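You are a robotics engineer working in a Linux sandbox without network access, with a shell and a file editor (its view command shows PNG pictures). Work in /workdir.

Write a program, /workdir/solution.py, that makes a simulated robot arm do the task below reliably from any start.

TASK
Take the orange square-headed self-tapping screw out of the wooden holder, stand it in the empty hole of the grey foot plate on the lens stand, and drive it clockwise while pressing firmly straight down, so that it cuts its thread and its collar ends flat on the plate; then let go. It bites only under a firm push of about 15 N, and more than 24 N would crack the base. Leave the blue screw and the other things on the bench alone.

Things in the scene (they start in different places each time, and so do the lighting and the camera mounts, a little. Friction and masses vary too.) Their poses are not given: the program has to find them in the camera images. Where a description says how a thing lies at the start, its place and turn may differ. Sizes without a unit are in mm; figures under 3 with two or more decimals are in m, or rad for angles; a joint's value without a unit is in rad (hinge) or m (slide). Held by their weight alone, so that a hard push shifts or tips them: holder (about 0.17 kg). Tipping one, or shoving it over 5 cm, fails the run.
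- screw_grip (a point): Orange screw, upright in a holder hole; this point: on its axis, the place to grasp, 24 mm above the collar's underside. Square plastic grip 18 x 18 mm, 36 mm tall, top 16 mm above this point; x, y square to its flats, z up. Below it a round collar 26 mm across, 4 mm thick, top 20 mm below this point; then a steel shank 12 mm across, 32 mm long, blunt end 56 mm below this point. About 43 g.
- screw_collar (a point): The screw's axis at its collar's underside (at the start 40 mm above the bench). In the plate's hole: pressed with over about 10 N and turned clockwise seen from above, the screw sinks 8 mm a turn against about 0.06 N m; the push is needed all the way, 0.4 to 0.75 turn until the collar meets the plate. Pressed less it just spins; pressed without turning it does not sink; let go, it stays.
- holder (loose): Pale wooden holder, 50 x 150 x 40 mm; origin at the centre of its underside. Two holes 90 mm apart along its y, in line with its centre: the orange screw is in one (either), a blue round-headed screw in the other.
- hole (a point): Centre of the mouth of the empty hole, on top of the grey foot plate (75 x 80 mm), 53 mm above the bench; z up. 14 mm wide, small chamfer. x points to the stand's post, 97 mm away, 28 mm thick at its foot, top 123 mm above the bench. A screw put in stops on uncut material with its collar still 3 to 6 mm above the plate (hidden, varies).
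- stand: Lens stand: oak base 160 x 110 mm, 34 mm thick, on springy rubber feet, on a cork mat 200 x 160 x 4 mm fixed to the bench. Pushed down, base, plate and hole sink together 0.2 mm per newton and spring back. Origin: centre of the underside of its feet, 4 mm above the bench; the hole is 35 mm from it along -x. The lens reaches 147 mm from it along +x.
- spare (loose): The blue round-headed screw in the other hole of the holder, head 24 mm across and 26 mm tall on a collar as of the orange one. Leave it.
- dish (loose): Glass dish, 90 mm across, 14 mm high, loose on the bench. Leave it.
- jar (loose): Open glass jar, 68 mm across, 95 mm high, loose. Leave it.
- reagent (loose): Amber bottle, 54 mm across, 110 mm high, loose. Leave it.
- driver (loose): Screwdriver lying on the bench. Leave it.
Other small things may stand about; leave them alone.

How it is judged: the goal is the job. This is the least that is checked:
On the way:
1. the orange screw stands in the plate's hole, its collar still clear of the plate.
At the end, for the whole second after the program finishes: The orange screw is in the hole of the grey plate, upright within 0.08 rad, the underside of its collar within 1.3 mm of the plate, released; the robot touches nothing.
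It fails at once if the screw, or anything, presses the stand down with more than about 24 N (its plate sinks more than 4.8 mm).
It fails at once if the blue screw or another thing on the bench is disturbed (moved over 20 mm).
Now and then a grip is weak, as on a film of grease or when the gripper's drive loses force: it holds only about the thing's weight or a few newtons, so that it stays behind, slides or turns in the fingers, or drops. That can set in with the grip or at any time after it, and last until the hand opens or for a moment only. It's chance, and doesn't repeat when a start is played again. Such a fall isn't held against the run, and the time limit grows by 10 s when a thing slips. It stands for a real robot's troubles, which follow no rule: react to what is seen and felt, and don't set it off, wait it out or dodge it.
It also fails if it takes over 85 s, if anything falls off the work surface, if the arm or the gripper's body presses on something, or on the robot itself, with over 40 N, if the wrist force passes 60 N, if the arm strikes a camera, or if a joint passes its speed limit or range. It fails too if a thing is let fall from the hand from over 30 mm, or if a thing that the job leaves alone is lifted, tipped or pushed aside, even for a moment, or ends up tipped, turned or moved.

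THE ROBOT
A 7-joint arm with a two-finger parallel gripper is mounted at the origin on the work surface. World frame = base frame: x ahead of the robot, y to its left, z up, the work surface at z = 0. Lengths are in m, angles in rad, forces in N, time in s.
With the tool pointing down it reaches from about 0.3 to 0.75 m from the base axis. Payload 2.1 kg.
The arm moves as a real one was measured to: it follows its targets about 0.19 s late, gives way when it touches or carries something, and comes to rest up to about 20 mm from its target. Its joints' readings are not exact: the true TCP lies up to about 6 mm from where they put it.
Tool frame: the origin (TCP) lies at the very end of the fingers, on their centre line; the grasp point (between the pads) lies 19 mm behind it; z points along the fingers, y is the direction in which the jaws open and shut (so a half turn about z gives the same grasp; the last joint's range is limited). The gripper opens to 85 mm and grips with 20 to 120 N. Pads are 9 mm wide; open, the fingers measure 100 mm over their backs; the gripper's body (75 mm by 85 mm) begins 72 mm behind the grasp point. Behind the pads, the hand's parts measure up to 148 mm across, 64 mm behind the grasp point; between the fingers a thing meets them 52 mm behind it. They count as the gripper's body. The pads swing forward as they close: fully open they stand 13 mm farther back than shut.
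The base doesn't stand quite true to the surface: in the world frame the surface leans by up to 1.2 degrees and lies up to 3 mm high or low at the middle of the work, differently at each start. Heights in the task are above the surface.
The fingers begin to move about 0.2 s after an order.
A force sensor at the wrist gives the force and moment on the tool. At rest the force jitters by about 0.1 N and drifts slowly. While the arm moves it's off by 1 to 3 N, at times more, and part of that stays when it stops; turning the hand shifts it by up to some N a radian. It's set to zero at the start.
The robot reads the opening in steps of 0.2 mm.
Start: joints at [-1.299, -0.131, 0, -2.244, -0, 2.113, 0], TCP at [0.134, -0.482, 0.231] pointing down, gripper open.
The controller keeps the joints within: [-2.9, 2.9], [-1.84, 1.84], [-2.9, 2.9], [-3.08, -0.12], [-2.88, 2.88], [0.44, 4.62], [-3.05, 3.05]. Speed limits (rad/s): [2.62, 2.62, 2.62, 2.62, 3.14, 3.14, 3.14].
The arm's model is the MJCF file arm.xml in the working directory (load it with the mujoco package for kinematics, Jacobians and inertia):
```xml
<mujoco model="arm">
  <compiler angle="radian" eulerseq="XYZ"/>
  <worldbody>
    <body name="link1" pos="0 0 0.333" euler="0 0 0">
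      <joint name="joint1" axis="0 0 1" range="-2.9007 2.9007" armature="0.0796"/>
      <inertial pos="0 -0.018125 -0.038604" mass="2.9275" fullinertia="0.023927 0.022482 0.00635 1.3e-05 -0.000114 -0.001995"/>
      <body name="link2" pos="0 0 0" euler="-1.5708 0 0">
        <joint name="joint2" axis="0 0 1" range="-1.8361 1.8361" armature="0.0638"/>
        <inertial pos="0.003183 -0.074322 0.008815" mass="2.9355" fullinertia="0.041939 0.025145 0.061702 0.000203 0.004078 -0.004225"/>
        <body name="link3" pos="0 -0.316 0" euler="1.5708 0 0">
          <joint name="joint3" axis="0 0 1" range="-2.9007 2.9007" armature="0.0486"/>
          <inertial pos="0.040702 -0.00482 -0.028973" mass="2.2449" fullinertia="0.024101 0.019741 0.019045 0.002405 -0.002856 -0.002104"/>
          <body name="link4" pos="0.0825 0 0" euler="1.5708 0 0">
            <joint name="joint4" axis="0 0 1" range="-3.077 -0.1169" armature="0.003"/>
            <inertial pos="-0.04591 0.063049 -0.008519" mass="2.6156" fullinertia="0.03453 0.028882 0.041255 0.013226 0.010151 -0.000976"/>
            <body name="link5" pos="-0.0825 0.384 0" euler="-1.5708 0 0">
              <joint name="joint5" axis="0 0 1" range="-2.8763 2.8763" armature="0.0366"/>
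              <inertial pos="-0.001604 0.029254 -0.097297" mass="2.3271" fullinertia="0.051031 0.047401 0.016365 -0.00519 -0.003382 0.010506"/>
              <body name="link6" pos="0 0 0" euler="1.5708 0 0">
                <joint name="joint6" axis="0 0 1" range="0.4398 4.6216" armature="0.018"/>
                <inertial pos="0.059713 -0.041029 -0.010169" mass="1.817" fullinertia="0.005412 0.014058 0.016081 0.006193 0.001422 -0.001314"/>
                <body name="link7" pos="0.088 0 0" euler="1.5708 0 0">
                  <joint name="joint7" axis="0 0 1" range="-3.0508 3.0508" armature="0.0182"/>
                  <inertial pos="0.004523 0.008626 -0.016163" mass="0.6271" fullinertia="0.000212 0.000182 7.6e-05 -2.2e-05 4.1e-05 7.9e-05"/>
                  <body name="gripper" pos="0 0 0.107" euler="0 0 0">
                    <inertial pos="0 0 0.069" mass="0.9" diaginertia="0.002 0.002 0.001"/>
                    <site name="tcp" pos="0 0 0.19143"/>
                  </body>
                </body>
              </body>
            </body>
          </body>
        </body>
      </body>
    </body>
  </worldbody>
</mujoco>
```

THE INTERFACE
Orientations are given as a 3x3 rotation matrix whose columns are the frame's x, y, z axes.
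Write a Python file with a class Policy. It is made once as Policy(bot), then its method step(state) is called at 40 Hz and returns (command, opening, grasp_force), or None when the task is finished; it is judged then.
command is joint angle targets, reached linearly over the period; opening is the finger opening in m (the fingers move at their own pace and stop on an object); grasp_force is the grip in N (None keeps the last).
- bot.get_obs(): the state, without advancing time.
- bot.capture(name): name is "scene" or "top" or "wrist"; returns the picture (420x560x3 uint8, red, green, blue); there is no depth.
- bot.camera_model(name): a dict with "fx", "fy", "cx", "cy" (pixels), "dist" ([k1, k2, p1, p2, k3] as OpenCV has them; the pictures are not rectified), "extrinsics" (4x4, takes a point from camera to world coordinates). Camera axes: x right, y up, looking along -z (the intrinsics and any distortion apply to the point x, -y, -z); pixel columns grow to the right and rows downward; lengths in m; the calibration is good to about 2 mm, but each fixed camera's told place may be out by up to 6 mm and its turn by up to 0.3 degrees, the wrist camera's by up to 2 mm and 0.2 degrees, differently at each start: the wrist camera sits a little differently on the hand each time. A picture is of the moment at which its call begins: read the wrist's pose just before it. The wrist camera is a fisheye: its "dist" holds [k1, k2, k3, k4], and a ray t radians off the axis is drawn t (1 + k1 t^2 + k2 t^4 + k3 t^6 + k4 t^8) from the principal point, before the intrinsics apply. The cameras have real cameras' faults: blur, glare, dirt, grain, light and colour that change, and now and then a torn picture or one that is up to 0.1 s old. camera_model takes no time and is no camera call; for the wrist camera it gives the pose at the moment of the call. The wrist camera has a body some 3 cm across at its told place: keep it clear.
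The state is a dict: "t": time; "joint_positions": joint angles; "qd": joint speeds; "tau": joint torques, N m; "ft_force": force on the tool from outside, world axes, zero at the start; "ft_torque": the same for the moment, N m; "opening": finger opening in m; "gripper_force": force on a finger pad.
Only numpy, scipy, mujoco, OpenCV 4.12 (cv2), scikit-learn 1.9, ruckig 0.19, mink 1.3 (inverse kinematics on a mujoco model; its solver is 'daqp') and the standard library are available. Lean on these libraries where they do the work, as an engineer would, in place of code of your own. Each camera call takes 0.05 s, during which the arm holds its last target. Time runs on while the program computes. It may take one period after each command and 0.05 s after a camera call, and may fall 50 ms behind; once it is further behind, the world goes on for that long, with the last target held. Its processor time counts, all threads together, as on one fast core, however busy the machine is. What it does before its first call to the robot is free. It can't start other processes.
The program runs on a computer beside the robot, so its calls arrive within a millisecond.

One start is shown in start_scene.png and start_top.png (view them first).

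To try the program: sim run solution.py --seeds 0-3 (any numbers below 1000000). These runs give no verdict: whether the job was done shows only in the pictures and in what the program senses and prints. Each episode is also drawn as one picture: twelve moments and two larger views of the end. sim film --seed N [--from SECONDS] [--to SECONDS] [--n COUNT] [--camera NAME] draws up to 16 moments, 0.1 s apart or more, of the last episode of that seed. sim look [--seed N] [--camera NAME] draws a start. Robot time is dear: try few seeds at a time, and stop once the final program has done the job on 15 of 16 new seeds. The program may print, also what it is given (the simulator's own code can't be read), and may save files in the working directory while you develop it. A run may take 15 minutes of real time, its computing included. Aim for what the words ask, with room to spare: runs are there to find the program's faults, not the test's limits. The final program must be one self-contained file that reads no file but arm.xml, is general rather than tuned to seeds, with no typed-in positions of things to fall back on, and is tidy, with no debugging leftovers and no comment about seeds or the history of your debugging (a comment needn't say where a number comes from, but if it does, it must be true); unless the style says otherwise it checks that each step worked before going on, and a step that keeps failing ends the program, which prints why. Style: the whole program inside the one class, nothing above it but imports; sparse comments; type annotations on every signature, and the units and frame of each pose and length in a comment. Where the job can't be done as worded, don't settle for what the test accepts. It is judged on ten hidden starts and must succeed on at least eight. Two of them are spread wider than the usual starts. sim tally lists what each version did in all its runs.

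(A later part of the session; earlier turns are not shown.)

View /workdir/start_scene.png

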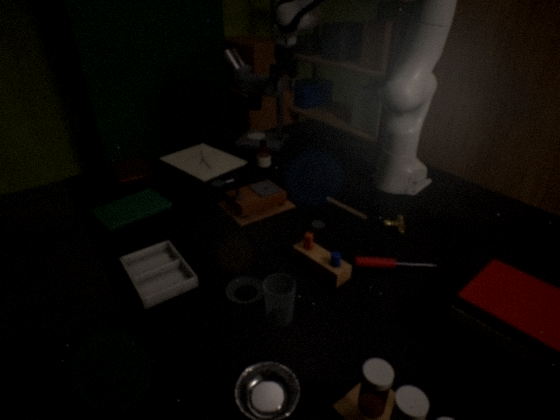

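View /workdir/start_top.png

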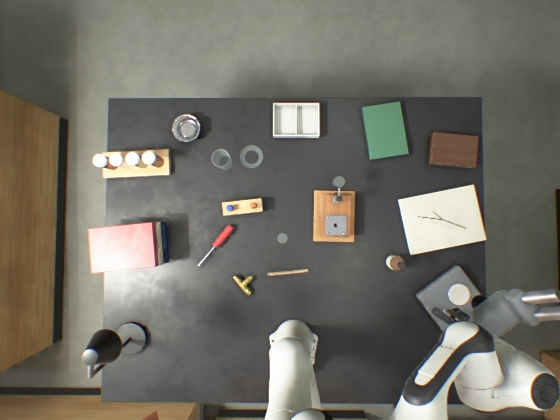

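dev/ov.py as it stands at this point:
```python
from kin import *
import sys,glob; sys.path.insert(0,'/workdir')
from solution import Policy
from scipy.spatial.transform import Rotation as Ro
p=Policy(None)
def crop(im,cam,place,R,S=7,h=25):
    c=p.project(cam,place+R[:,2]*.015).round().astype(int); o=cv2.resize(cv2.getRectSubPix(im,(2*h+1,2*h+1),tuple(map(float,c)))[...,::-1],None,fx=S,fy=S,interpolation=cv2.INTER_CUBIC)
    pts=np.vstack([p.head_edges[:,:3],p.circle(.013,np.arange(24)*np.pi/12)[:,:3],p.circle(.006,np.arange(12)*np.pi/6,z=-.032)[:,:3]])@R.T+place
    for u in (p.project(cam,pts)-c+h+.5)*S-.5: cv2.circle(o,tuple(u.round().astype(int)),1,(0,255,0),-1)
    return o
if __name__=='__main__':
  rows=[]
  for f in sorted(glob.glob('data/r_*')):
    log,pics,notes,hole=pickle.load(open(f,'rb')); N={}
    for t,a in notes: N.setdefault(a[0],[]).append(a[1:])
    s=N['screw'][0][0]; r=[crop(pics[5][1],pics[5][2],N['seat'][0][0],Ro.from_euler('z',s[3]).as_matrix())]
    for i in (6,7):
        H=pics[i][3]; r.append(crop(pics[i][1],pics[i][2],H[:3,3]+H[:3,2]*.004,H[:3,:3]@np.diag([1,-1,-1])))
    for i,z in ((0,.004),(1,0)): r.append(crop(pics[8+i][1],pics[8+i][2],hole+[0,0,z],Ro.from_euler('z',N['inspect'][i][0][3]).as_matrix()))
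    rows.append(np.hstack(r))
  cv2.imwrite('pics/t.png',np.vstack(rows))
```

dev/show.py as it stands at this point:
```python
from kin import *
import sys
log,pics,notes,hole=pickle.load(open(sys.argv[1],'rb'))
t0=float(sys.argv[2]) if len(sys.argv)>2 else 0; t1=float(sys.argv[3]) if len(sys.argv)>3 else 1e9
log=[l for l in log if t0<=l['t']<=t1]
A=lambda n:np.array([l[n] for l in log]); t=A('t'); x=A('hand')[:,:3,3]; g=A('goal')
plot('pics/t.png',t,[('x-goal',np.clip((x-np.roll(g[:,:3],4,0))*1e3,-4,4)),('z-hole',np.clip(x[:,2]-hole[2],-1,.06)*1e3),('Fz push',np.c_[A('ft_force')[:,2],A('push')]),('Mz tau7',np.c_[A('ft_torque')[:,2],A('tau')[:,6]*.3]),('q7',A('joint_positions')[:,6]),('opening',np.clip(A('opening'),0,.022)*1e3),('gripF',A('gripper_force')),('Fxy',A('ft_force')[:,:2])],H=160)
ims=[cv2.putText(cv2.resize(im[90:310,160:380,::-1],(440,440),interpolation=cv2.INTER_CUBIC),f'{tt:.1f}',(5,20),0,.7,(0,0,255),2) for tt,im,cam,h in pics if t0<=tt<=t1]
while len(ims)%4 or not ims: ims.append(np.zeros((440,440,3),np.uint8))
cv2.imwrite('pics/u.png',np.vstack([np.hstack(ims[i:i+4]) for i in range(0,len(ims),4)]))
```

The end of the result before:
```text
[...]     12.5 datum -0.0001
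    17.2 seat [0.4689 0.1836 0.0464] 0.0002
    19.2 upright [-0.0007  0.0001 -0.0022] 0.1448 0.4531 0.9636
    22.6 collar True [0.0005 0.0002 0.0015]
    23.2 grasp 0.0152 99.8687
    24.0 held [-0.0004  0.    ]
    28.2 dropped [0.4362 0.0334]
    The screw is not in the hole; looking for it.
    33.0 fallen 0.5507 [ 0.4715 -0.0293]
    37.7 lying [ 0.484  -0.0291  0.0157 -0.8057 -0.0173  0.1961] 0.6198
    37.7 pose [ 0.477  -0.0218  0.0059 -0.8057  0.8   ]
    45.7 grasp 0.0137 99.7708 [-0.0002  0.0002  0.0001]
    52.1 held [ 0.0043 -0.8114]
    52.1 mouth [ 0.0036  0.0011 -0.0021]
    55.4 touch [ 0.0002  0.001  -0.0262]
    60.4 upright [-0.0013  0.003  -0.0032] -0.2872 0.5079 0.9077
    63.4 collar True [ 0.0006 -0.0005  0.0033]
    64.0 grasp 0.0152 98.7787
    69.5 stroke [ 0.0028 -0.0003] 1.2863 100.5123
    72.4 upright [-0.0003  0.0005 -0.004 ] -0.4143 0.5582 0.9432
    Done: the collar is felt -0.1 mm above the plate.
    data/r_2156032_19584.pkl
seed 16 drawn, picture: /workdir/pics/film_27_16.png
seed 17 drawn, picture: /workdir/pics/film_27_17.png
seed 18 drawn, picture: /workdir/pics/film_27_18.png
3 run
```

```bash
cd /workdir; python dev/show.py data/r_2155747* 22 85; cp pics/u.png pics/u0.png; python dev/show.py data/r_2155786* 16 85; python -c "
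import cv2,numpy as np
cv2.imwrite('pics/u.png',np.vstack([cv2.imread('pics/u.png'),cv2.imread('pics/u0.png')]))"
cat > dev/t4.py <<'E'
from ov import *
log,pics,notes,hole=pickle.load(open(glob.glob('data/r_2155786*')[0],'rb')); seat=notes[-1][1][2]; p.note=print
t,im,cam,H=[x for x in pics if 24<x[0]<25][0]; v=dict(image=im,cam=cam,hand=H,edges=p.edge_map(im))
for V in ([v],[p.without_shadows(v)],[v,p.without_shadows(v)]):
  for dz in (0,-.0025):
    print(p.best_fit(lambda x:p.screw_score(V,x[:,:3]+seat[:3],p.about_z(x[:,3]),False),np.r_[0,0,dz,0],[.003,.003,0,.78],[.001,.001,.002,.07]))
cv2.imwrite('pics/t.png',crop(im,cam,seat[:3],p.about_z(.364),S=12))
E
python dev/t4.py
```

View /workdir/pics/u.png

View /workdir/pics/t.png

```text
(array([ 0.005 ,  0.0021, -0.004 ,  0.49  ]), np.float64(0.49706878573462077))
(array([ 0.005 ,  0.0029, -0.0063,  0.42  ]), np.float64(0.5530620109930803))
(array([ 0.005 ,  0.0016, -0.004 ,  0.4201]), np.float64(0.5819452269602944))
(array([ 0.0041,  0.002 , -0.0038,  0.0922]), np.float64(0.4915808607767041))
(array([ 0.005 ,  0.0015, -0.004 ,  0.42  ]), np.float64(0.5630244189304141))
(array([ 0.004 ,  0.0022, -0.0035,  0.0934]), np.float64(0.48397908912501175))
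```

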